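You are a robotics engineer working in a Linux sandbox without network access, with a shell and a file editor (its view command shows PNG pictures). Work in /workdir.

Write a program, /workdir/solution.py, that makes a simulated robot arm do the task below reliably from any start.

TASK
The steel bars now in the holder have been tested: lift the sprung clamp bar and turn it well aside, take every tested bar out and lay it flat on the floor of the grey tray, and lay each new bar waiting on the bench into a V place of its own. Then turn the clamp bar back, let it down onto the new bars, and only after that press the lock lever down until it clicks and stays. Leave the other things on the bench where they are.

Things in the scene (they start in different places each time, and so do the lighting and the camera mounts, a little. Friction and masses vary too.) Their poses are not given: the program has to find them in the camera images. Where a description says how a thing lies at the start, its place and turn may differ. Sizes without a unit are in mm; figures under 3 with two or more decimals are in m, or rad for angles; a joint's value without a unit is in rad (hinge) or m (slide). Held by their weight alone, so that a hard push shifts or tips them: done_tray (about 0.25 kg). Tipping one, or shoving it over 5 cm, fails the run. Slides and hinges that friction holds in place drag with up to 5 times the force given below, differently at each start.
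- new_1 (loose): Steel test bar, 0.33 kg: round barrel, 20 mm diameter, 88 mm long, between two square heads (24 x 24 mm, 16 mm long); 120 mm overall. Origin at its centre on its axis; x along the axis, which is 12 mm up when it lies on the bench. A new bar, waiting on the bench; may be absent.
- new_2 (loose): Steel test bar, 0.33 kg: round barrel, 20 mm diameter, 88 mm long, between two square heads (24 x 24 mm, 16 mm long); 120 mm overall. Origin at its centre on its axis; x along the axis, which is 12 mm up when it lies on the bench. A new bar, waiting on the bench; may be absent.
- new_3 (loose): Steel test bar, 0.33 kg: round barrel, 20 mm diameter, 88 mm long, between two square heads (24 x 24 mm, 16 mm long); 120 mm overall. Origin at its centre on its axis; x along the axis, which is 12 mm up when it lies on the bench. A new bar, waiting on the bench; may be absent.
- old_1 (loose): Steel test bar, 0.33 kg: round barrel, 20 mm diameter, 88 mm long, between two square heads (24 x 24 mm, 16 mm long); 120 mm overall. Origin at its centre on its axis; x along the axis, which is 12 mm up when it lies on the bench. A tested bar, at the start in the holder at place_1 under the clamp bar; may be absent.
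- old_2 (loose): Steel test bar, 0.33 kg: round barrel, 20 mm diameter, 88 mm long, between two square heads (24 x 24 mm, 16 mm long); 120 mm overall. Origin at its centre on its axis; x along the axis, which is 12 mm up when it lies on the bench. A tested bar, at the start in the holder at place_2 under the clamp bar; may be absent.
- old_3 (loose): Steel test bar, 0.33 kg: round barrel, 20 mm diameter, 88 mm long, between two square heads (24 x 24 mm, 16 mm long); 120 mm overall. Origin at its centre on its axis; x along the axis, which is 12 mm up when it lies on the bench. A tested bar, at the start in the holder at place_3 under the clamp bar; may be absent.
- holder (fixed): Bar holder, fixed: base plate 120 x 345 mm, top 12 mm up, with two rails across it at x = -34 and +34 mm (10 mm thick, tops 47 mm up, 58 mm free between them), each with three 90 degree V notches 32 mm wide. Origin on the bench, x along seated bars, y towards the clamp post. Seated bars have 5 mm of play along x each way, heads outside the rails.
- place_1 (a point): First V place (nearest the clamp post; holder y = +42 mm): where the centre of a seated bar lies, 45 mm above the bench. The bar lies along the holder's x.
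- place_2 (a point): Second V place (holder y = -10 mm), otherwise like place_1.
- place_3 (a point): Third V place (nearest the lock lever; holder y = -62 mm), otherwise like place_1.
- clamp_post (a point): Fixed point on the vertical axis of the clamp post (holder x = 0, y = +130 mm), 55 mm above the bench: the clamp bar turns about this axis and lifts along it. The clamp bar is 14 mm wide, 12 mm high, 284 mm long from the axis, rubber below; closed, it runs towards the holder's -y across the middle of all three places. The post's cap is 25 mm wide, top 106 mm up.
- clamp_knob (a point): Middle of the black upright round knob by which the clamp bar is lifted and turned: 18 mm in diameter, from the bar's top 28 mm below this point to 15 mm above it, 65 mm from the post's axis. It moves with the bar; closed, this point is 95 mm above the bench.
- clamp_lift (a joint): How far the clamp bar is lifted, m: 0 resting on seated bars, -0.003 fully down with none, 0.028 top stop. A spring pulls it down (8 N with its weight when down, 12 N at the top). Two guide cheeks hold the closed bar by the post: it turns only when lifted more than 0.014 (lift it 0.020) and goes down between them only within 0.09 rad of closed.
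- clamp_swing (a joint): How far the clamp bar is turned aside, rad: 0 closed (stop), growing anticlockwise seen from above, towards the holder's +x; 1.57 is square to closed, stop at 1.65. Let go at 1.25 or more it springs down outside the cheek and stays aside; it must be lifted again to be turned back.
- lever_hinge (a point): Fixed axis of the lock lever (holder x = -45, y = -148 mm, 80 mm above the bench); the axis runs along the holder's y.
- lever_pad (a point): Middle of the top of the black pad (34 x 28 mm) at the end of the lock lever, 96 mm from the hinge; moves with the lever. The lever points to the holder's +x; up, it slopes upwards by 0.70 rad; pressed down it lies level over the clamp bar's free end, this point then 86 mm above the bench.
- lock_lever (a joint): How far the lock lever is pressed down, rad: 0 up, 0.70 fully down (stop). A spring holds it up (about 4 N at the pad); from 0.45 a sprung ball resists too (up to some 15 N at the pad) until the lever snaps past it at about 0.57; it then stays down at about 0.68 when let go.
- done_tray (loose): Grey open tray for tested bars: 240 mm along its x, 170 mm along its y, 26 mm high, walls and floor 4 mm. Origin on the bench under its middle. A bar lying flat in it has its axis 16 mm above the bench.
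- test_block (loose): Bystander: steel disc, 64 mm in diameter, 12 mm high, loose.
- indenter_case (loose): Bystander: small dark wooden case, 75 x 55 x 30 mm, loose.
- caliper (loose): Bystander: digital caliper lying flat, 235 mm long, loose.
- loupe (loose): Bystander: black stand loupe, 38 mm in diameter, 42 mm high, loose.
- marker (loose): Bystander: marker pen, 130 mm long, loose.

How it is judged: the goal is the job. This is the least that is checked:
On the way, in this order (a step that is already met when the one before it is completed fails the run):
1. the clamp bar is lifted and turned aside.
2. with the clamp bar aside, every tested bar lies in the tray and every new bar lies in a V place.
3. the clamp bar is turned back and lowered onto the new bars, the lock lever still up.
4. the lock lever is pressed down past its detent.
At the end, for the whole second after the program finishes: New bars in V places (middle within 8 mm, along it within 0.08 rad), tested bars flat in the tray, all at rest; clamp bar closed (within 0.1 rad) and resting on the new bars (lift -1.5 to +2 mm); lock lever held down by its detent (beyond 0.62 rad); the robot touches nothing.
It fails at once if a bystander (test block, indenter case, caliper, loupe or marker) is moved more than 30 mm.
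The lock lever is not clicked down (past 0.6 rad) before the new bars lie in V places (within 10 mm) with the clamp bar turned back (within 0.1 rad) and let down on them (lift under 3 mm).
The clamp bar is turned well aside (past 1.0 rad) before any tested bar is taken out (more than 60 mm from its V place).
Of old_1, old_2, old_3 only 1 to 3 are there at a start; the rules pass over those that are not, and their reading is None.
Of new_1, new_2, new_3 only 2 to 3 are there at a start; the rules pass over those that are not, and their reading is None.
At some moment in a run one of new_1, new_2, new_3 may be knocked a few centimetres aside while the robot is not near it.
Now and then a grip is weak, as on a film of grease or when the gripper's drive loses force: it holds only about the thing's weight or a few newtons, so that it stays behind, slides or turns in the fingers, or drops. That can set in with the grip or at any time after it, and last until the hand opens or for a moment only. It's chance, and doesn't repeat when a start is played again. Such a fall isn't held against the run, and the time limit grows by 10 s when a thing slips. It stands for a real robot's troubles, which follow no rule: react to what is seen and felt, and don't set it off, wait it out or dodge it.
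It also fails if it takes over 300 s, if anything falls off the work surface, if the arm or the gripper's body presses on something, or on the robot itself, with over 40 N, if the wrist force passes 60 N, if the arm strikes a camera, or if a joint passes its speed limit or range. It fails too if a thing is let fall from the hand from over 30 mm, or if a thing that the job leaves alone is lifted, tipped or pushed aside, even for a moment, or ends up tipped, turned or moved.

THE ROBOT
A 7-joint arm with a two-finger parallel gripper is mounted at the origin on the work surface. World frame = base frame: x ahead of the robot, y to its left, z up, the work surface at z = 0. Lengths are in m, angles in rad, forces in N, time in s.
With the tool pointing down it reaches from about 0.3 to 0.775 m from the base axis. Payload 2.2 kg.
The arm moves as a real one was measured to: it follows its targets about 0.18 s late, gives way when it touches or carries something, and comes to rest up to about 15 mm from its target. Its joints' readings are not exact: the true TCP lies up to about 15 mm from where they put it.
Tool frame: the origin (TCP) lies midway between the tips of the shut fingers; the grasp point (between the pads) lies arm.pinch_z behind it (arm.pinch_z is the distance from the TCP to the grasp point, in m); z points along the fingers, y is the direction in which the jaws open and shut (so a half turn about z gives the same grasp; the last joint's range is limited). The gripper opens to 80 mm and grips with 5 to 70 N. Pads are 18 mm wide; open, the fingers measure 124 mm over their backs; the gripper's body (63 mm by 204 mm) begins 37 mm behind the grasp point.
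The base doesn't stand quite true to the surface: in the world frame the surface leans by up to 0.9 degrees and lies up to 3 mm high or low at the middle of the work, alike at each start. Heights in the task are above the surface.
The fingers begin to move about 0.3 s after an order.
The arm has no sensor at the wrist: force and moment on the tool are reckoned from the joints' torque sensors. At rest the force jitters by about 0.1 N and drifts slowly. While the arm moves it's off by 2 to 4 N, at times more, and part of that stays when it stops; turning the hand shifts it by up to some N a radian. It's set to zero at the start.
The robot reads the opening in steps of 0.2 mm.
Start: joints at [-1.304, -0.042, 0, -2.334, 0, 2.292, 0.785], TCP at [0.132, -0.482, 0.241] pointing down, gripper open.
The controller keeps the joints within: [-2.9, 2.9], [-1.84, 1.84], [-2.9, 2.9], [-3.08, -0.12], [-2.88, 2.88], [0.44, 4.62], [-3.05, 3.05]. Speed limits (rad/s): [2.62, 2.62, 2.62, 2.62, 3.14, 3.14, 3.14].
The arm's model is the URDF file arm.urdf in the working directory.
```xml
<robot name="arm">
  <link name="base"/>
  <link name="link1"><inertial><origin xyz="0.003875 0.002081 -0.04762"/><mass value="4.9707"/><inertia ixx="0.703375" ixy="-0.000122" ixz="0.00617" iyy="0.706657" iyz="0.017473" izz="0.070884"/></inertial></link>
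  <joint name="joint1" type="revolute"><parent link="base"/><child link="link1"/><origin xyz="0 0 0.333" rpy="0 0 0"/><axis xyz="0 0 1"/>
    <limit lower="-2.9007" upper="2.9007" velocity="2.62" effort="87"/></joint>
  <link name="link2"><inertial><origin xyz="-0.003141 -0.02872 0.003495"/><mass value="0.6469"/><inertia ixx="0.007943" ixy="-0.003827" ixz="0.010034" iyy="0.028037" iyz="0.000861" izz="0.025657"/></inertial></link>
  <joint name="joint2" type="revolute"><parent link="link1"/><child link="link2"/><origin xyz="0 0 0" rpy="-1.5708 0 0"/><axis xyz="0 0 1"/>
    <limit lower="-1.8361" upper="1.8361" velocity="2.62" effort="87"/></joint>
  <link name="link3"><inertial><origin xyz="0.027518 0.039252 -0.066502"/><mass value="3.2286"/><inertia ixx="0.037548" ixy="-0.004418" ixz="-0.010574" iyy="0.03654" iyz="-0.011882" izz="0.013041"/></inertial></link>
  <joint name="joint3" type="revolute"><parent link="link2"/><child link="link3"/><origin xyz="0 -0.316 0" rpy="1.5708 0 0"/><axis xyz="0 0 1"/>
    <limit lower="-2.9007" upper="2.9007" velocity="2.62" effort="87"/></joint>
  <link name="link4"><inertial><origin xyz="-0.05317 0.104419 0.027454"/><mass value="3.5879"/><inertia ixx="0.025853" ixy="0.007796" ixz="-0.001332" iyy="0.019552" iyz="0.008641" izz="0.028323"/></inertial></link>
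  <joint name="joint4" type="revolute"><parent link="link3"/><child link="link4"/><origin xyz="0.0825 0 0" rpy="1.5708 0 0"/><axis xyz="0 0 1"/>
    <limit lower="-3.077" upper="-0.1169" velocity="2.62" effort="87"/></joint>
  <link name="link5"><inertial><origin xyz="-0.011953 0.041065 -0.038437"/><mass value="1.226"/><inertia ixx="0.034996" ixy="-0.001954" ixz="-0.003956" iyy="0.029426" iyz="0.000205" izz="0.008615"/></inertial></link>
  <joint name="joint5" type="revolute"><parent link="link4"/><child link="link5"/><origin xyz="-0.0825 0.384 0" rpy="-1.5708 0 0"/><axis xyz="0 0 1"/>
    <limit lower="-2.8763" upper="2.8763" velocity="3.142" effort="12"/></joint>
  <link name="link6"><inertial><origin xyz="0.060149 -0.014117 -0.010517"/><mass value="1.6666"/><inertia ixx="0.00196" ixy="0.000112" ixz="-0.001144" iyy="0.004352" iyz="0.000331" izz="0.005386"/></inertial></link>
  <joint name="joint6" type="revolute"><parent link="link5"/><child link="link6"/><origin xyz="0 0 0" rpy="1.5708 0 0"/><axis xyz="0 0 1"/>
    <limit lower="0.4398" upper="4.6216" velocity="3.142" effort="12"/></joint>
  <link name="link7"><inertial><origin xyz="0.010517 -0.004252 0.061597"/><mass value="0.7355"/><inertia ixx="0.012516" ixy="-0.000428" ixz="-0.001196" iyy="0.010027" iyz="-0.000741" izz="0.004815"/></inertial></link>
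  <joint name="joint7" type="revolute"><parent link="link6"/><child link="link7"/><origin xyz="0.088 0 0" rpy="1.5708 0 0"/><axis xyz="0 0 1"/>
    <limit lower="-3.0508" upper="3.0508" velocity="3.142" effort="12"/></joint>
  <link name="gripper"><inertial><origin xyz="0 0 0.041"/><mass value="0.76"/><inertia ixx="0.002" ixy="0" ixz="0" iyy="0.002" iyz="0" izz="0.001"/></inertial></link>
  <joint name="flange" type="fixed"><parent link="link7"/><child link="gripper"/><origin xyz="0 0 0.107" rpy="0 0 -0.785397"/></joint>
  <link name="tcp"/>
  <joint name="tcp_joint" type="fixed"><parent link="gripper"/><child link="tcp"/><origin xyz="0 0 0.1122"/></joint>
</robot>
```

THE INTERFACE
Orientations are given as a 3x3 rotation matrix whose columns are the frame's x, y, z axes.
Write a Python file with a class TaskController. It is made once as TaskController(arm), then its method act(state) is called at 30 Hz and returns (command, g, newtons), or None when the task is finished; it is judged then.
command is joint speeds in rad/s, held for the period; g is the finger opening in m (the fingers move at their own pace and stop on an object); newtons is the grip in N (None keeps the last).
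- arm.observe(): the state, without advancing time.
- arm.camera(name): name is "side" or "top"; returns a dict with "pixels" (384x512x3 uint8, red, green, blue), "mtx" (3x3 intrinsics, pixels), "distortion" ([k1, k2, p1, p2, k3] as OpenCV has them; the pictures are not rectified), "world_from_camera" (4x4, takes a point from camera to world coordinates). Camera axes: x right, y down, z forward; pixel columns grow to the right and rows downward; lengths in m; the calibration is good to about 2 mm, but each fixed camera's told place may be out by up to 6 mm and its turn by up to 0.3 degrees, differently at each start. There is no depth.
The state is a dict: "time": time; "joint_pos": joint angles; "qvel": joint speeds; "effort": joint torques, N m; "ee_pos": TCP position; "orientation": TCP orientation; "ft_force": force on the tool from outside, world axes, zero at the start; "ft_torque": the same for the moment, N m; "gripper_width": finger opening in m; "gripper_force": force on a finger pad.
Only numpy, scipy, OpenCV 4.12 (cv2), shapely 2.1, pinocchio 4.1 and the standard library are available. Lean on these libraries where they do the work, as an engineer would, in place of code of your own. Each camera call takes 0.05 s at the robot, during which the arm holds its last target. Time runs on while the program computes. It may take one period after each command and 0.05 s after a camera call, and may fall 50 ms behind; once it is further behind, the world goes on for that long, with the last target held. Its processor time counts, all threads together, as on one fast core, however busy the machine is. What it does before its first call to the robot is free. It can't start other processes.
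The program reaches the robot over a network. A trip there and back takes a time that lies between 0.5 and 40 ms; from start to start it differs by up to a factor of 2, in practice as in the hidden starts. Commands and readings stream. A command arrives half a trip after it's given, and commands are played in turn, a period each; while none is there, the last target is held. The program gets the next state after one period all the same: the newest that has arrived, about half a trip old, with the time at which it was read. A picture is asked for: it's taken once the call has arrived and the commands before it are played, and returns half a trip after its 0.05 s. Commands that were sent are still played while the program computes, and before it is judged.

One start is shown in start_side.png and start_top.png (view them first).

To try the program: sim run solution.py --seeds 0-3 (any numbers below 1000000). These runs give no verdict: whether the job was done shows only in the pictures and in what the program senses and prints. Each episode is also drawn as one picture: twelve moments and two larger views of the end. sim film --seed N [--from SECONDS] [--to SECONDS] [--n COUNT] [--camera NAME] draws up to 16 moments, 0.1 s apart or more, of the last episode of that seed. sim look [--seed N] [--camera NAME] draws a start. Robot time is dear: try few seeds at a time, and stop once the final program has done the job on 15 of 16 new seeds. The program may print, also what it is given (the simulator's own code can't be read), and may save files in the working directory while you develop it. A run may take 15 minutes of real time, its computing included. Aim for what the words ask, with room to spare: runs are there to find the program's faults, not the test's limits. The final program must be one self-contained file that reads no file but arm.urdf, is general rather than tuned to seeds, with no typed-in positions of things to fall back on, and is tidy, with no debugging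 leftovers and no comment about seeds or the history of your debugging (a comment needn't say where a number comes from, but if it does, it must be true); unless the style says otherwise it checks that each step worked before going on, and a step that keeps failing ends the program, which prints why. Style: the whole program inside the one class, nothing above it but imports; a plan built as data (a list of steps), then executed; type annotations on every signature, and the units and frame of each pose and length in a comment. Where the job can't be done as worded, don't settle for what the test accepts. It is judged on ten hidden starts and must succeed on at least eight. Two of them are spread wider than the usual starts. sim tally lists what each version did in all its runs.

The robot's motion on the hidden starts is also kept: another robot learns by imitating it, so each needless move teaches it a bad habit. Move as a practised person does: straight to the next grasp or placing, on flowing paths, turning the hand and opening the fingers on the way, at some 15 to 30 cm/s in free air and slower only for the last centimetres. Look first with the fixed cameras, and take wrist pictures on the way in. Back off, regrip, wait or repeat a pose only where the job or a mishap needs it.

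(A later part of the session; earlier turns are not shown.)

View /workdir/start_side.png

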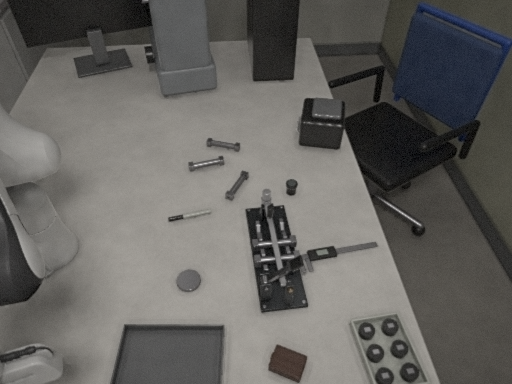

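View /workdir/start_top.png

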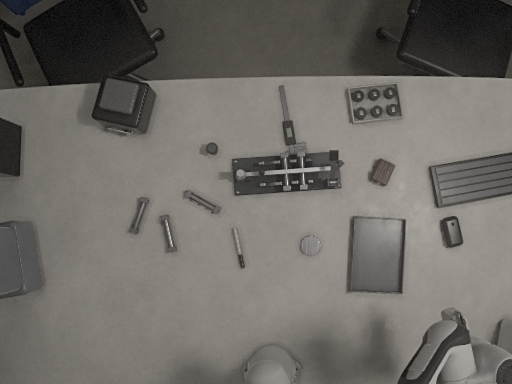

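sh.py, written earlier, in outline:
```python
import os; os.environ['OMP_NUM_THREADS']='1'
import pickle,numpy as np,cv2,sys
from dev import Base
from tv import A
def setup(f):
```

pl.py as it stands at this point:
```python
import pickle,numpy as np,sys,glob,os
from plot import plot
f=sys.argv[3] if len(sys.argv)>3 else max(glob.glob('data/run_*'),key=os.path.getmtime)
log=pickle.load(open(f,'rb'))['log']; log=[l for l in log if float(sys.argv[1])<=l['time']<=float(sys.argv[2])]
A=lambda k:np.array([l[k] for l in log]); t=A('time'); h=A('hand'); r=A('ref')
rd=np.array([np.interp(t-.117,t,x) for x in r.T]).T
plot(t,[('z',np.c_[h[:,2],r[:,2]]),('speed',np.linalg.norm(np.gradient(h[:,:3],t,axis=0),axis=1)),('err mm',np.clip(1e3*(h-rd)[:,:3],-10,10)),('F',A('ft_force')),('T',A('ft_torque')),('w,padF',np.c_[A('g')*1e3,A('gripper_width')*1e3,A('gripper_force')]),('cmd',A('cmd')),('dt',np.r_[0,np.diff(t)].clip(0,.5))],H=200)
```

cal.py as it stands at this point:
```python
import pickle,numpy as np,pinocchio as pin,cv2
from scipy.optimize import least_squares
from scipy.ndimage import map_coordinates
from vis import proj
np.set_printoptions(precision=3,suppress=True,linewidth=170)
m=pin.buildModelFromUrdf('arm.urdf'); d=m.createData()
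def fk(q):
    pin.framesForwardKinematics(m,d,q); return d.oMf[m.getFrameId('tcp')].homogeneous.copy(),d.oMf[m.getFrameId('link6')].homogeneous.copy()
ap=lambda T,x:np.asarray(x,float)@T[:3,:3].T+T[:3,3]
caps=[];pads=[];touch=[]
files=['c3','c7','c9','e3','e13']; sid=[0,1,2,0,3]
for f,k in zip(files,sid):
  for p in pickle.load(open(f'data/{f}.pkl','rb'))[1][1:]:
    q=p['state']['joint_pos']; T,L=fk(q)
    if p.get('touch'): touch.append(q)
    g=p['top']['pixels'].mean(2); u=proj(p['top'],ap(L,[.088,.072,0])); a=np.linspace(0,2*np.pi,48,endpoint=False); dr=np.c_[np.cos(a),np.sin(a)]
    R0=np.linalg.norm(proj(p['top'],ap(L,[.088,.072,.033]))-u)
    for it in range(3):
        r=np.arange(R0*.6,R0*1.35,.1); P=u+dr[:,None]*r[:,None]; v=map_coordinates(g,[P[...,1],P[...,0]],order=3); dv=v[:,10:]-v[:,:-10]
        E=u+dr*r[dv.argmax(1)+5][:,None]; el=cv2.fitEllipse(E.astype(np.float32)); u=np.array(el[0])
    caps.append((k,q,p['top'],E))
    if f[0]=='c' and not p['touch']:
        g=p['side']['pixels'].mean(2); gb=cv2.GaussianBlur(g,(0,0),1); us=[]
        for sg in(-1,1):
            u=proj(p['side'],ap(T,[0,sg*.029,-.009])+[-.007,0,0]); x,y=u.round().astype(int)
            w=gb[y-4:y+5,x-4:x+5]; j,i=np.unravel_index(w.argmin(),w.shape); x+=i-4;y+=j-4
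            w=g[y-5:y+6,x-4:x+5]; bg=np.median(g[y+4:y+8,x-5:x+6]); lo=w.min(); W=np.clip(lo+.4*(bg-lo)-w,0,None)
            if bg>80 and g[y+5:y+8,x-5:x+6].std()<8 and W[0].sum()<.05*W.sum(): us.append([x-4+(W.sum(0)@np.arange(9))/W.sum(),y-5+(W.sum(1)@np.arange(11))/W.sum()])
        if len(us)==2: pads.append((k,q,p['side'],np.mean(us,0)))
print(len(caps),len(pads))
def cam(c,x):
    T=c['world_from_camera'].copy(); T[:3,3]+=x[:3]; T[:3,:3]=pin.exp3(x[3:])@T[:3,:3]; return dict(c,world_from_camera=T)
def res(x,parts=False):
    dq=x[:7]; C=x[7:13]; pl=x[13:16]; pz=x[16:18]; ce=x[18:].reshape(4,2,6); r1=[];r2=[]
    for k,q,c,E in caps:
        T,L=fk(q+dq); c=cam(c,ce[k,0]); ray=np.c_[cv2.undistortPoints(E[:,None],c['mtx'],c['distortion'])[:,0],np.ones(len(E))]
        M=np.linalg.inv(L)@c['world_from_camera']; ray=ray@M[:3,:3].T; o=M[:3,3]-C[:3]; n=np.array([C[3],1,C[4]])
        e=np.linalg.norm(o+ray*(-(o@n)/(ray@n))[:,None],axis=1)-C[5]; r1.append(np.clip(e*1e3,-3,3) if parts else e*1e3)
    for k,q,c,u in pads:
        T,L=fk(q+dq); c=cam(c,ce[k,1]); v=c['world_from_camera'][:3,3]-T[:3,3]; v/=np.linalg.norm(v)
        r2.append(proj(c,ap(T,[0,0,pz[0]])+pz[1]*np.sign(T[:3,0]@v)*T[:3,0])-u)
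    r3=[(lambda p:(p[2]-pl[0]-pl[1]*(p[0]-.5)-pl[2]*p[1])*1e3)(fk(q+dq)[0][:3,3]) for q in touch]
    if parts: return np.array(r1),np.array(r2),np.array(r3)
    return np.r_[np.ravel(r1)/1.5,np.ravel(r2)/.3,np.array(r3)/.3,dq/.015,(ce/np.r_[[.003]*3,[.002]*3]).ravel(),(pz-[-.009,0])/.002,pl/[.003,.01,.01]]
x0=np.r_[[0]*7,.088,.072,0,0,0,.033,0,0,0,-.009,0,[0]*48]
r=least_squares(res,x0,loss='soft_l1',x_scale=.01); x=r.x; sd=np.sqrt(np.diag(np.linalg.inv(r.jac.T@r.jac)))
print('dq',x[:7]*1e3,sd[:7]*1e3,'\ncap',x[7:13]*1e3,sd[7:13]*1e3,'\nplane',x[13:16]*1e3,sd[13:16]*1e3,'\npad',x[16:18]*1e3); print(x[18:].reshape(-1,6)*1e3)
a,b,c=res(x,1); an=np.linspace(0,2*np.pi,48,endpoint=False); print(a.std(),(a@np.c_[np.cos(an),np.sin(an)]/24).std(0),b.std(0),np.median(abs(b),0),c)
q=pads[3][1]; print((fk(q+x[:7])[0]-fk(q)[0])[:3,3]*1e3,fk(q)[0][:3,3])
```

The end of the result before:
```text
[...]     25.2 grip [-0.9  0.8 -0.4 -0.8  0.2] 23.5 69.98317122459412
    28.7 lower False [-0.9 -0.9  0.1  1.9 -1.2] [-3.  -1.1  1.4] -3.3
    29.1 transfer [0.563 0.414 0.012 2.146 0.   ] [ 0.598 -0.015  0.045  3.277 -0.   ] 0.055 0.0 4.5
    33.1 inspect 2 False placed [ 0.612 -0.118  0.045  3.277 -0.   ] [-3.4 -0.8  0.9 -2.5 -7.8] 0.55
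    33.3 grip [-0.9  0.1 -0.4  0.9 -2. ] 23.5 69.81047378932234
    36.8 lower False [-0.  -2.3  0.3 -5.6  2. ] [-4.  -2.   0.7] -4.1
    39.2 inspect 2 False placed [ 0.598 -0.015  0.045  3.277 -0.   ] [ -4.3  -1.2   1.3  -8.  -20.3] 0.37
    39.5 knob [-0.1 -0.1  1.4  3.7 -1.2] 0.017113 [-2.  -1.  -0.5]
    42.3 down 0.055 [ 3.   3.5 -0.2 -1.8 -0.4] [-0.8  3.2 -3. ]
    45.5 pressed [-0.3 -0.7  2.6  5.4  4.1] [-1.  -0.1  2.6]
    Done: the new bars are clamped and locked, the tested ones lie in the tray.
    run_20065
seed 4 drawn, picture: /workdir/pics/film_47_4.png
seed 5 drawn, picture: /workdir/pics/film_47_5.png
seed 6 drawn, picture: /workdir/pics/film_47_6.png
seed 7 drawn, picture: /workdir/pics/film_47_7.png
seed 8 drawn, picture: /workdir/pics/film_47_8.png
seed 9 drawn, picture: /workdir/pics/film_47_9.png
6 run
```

```bash
cd /workdir; cat > ex.py <<'E'
from sh import *
import glob
from multiprocessing import Pool
def one(f):
    c,d=setup(f); S=d['shots']; log=d['log']; L=lambda k:np.array([l[k] for l in log]); t=L('time'); pf=L('gripper_force'); ld=L('load'); g=L('g'); out=[]
    tops=[s for s in S if s['name']=='top']; views=[]
    def obs(k,shots):
        R=[]
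        for s in shots:
            if len(s['bars'])<=k or s['bars'][k][1] in('held','lost'): continue
            v=view(c,s); b=c.bars[k]; r,q=c.fit_bar([v],b)
            u=c.project(v,c.bar_mesh(b.pose)).reshape(-1,2).astype(int)
            if q>.45 and not v.hidden[u[:,1].clip(0,383),u[:,0]].any(): R.append(r.pose)
        return np.median(R,0) if R else None
    first=[(b.pose.copy(),b.state) for b in c.bars]; tops[0]['bars']=first
    for k in range(len(c.bars)):
        H=[i for i,s in enumerate(tops) if s['bars'][k][1]=='held']
        if len(H)!=2: continue
        t0,t1=tops[H[0]]['state']['time'],tops[H[1]]['state']['time']; I=np.flatnonzero((t>t0)&(t<t1)&(ld>.3)&(g==0))
        if pf[I].min()<60: continue
        a=obs(k,[s for s in tops[:H[0]] if np.allclose(s['bars'][k][0],tops[H[0]]['bars'][k][0],atol=2e-3)]); b=obs(k,tops[H[1]+1:])
        if a is not None and b is not None: out.append((log[I[0]]['joint_pos'],a,tops[H[1]]['state']['joint_pos'],b))
    return dict(tr=out,tops=[(s['state']['joint_pos'],s['shot']) for s in tops[1:] if abs(s['state']['qvel']).max()<.03],cam=tops[0]['shot'])
if __name__=='__main__':
    R=Pool(4).map(one,sorted(glob.glob('data/run_*'))); pickle.dump(R,open('data/ex.pkl','wb')); print([(len(r['tr']),len(r['tops'])) for r in R])
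E
python ex.py; python - <<'E'
s=open('cal.py').read()
s=s.replace("for f,k in zip(files,sid):\n  for p in pickle.load(open(f'data/{f}.pkl','rb'))[1][1:]:","""RR=pickle.load(open('data/ex.pkl','rb')); key=lambda c:round(c['world_from_camera'][:3,3].sum(),6); ids={}
sets=[(f,pickle.load(open(f'data/{f}.pkl','rb'))[1][1:]) for f in files]+[('r',[dict(state=dict(joint_pos=q),top=c) for q,c in r['tops']]) for r in RR]
for f,ps in sets:
  for p in ps:
    k=ids.setdefault(key(p['top']),len(ids))""")
s=s.replace("print(len(caps),len(pads))","""N=len(ids); print(len(caps),len(pads),N)
BW=pin.SE3(pin.exp3(np.array([-0.0006,-0.0140,0])),np.array([0,0,-.0059])).homogeneous
def tru(c,e,P):
    P=ap(BW,P[:3]); r=P-c['world_from_camera'][:3,3]; v=e[:3]+np.cross(e[3:],r); return P+v-r*v[2]/r[2]
def trans(dq,ce):
    o=[]
    for r in RR:
        e=ce[ids[key(r['cam'])],0]
        for q0,a,q1,b in r['tr']:
            w=[]
            for q,P in((q0,a),(q1,b)):
                T=fk(q+dq)[0]; G=ap(T,[0,0,-.0088]); u=np.array([T[1,1],-T[0,1]]); u/=np.linalg.norm(u); D=(tru(r['cam'],e,P)-G)[:2]
                w.append([D@u*1e3,(u[0]*D[1]-u[1]*D[0])*1e3,((P[3]+e[5]-np.arctan2(u[1],u[0])+np.pi/2)%np.pi-np.pi/2)*1e3])
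            w=np.array(w); w[:,1]-=w[:,0]*w[:,2]/1e3
            o.append([w[1,0]-w[0,0],w[0,1],w[1,1],w[1,2],a[2]>.03])
    return np.array(o)""")
s=s.replace("reshape(4,2,6)","reshape(N,2,6)").replace("[0]*48","[0]*(12*N)")
s=s.replace("np.ravel(r1)/1.5,","(np.array(r1).clip(-3,3)@B).ravel()/.5,(lambda o:np.r_[o[:,0]/.8,o[:,1]*o[:,4]/.7,o[:,2]/.7,o[:,3]/8])(trans(dq,ce)),")
s=s.replace("x0=np.r_[[0]*7,.088,.072,0,0,0,.033,","an=np.linspace(0,2*np.pi,48,endpoint=False); B=np.c_[np.cos(an),np.sin(an),an*0+.5,np.cos(2*an),np.sin(2*an)]/24\nx0=np.r_[np.array([-0.4, 5.3, 4.0, -5.9, 28.2, -9.0, 0.0])*1e-3,.0876,.0725,-.0004,.163,0,.0338,")
s=s.replace("x_scale=.01)","x_scale=.01,max_nfev=12)").replace("; print(x[18:].reshape(-1,6)*1e3)","; print((x[18:].reshape(-1,2,6)[:,0]*1e3).mean(0),(x[18:].reshape(-1,2,6)[:,0]*1e3).std(0))")
s+="o=trans(x[:7],x[18:].reshape(N,2,6)); print(o.round(1), o.std(0),o.mean(0))\n"
open('cal2.py','w').write(s)
E
time OMP_NUM_THREADS=1 python cal2.py
```

```text
[(3, 12), (3, 10), (1, 15), (0, 12), (3, 18), (1, 11), (0, 10), (3, 13)]
186 32 9
dq [ -1.114   6.001   4.409  -7.798  27.279 -10.735   0.119] [1.044 0.883 0.809 0.956 2.531 2.478 3.495] 
cap [ 88.966  71.923  -0.308 163.445  -0.275  33.942] [0.42  0.366 0.376 5.875 5.164 0.059] 
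plane [-0.305  1.794 -0.015] [1.561 8.206 3.223] 
pad [-9.576  1.879]
[-0.231 -0.247 -0.066  0.126  0.405  0.153] [1.877 1.174 1.539 1.229 1.725 1.953]
0.9675976696738461 [0.473 0.429] [0.234 0.279] [0.174 0.185] [-1.474  2.11   1.985 -0.067 -1.792]
[-6.774 -0.455 -8.034] [0.491 0.223 0.199]
[[ -1.8  -0.7   1.2   5.    1. ]
 [ -0.6  -0.4   0.4  -3.9   1. ]
 [ -0.9   2.   -0.    2.9   0. ]
 [ -2.5   0.5  -0.8   8.    1. ]
 [ -1.4   1.6   0.2  -1.8   0. ]
 [ -0.8   1.5  -0.1  -0.4   0. ]
 [ -0.8   0.1  -0.5  -9.5   1. ]
 [  0.2  -0.   -0.2 -10.8   1. ]
 [ -2.4   1.8  -0.2   3.8   1. ]
 [ -0.3  -0.1  -0.7  -5.9   0. ]
 [  0.4  -0.2  -0.4   7.8   1. ]
 [ -2.6   0.4   2.   -0.8   1. ]
 [ -1.3   0.6   0.3  -1.8   1. ]
 [  1.9   1.2   0.8  -2.4   0. ]] [1.184 0.848 0.732 5.594 0.479] [-0.905  0.582  0.138 -0.696  0.643]

real	0m20.033s
user	0m19.760s
sys	0m0.228s
```

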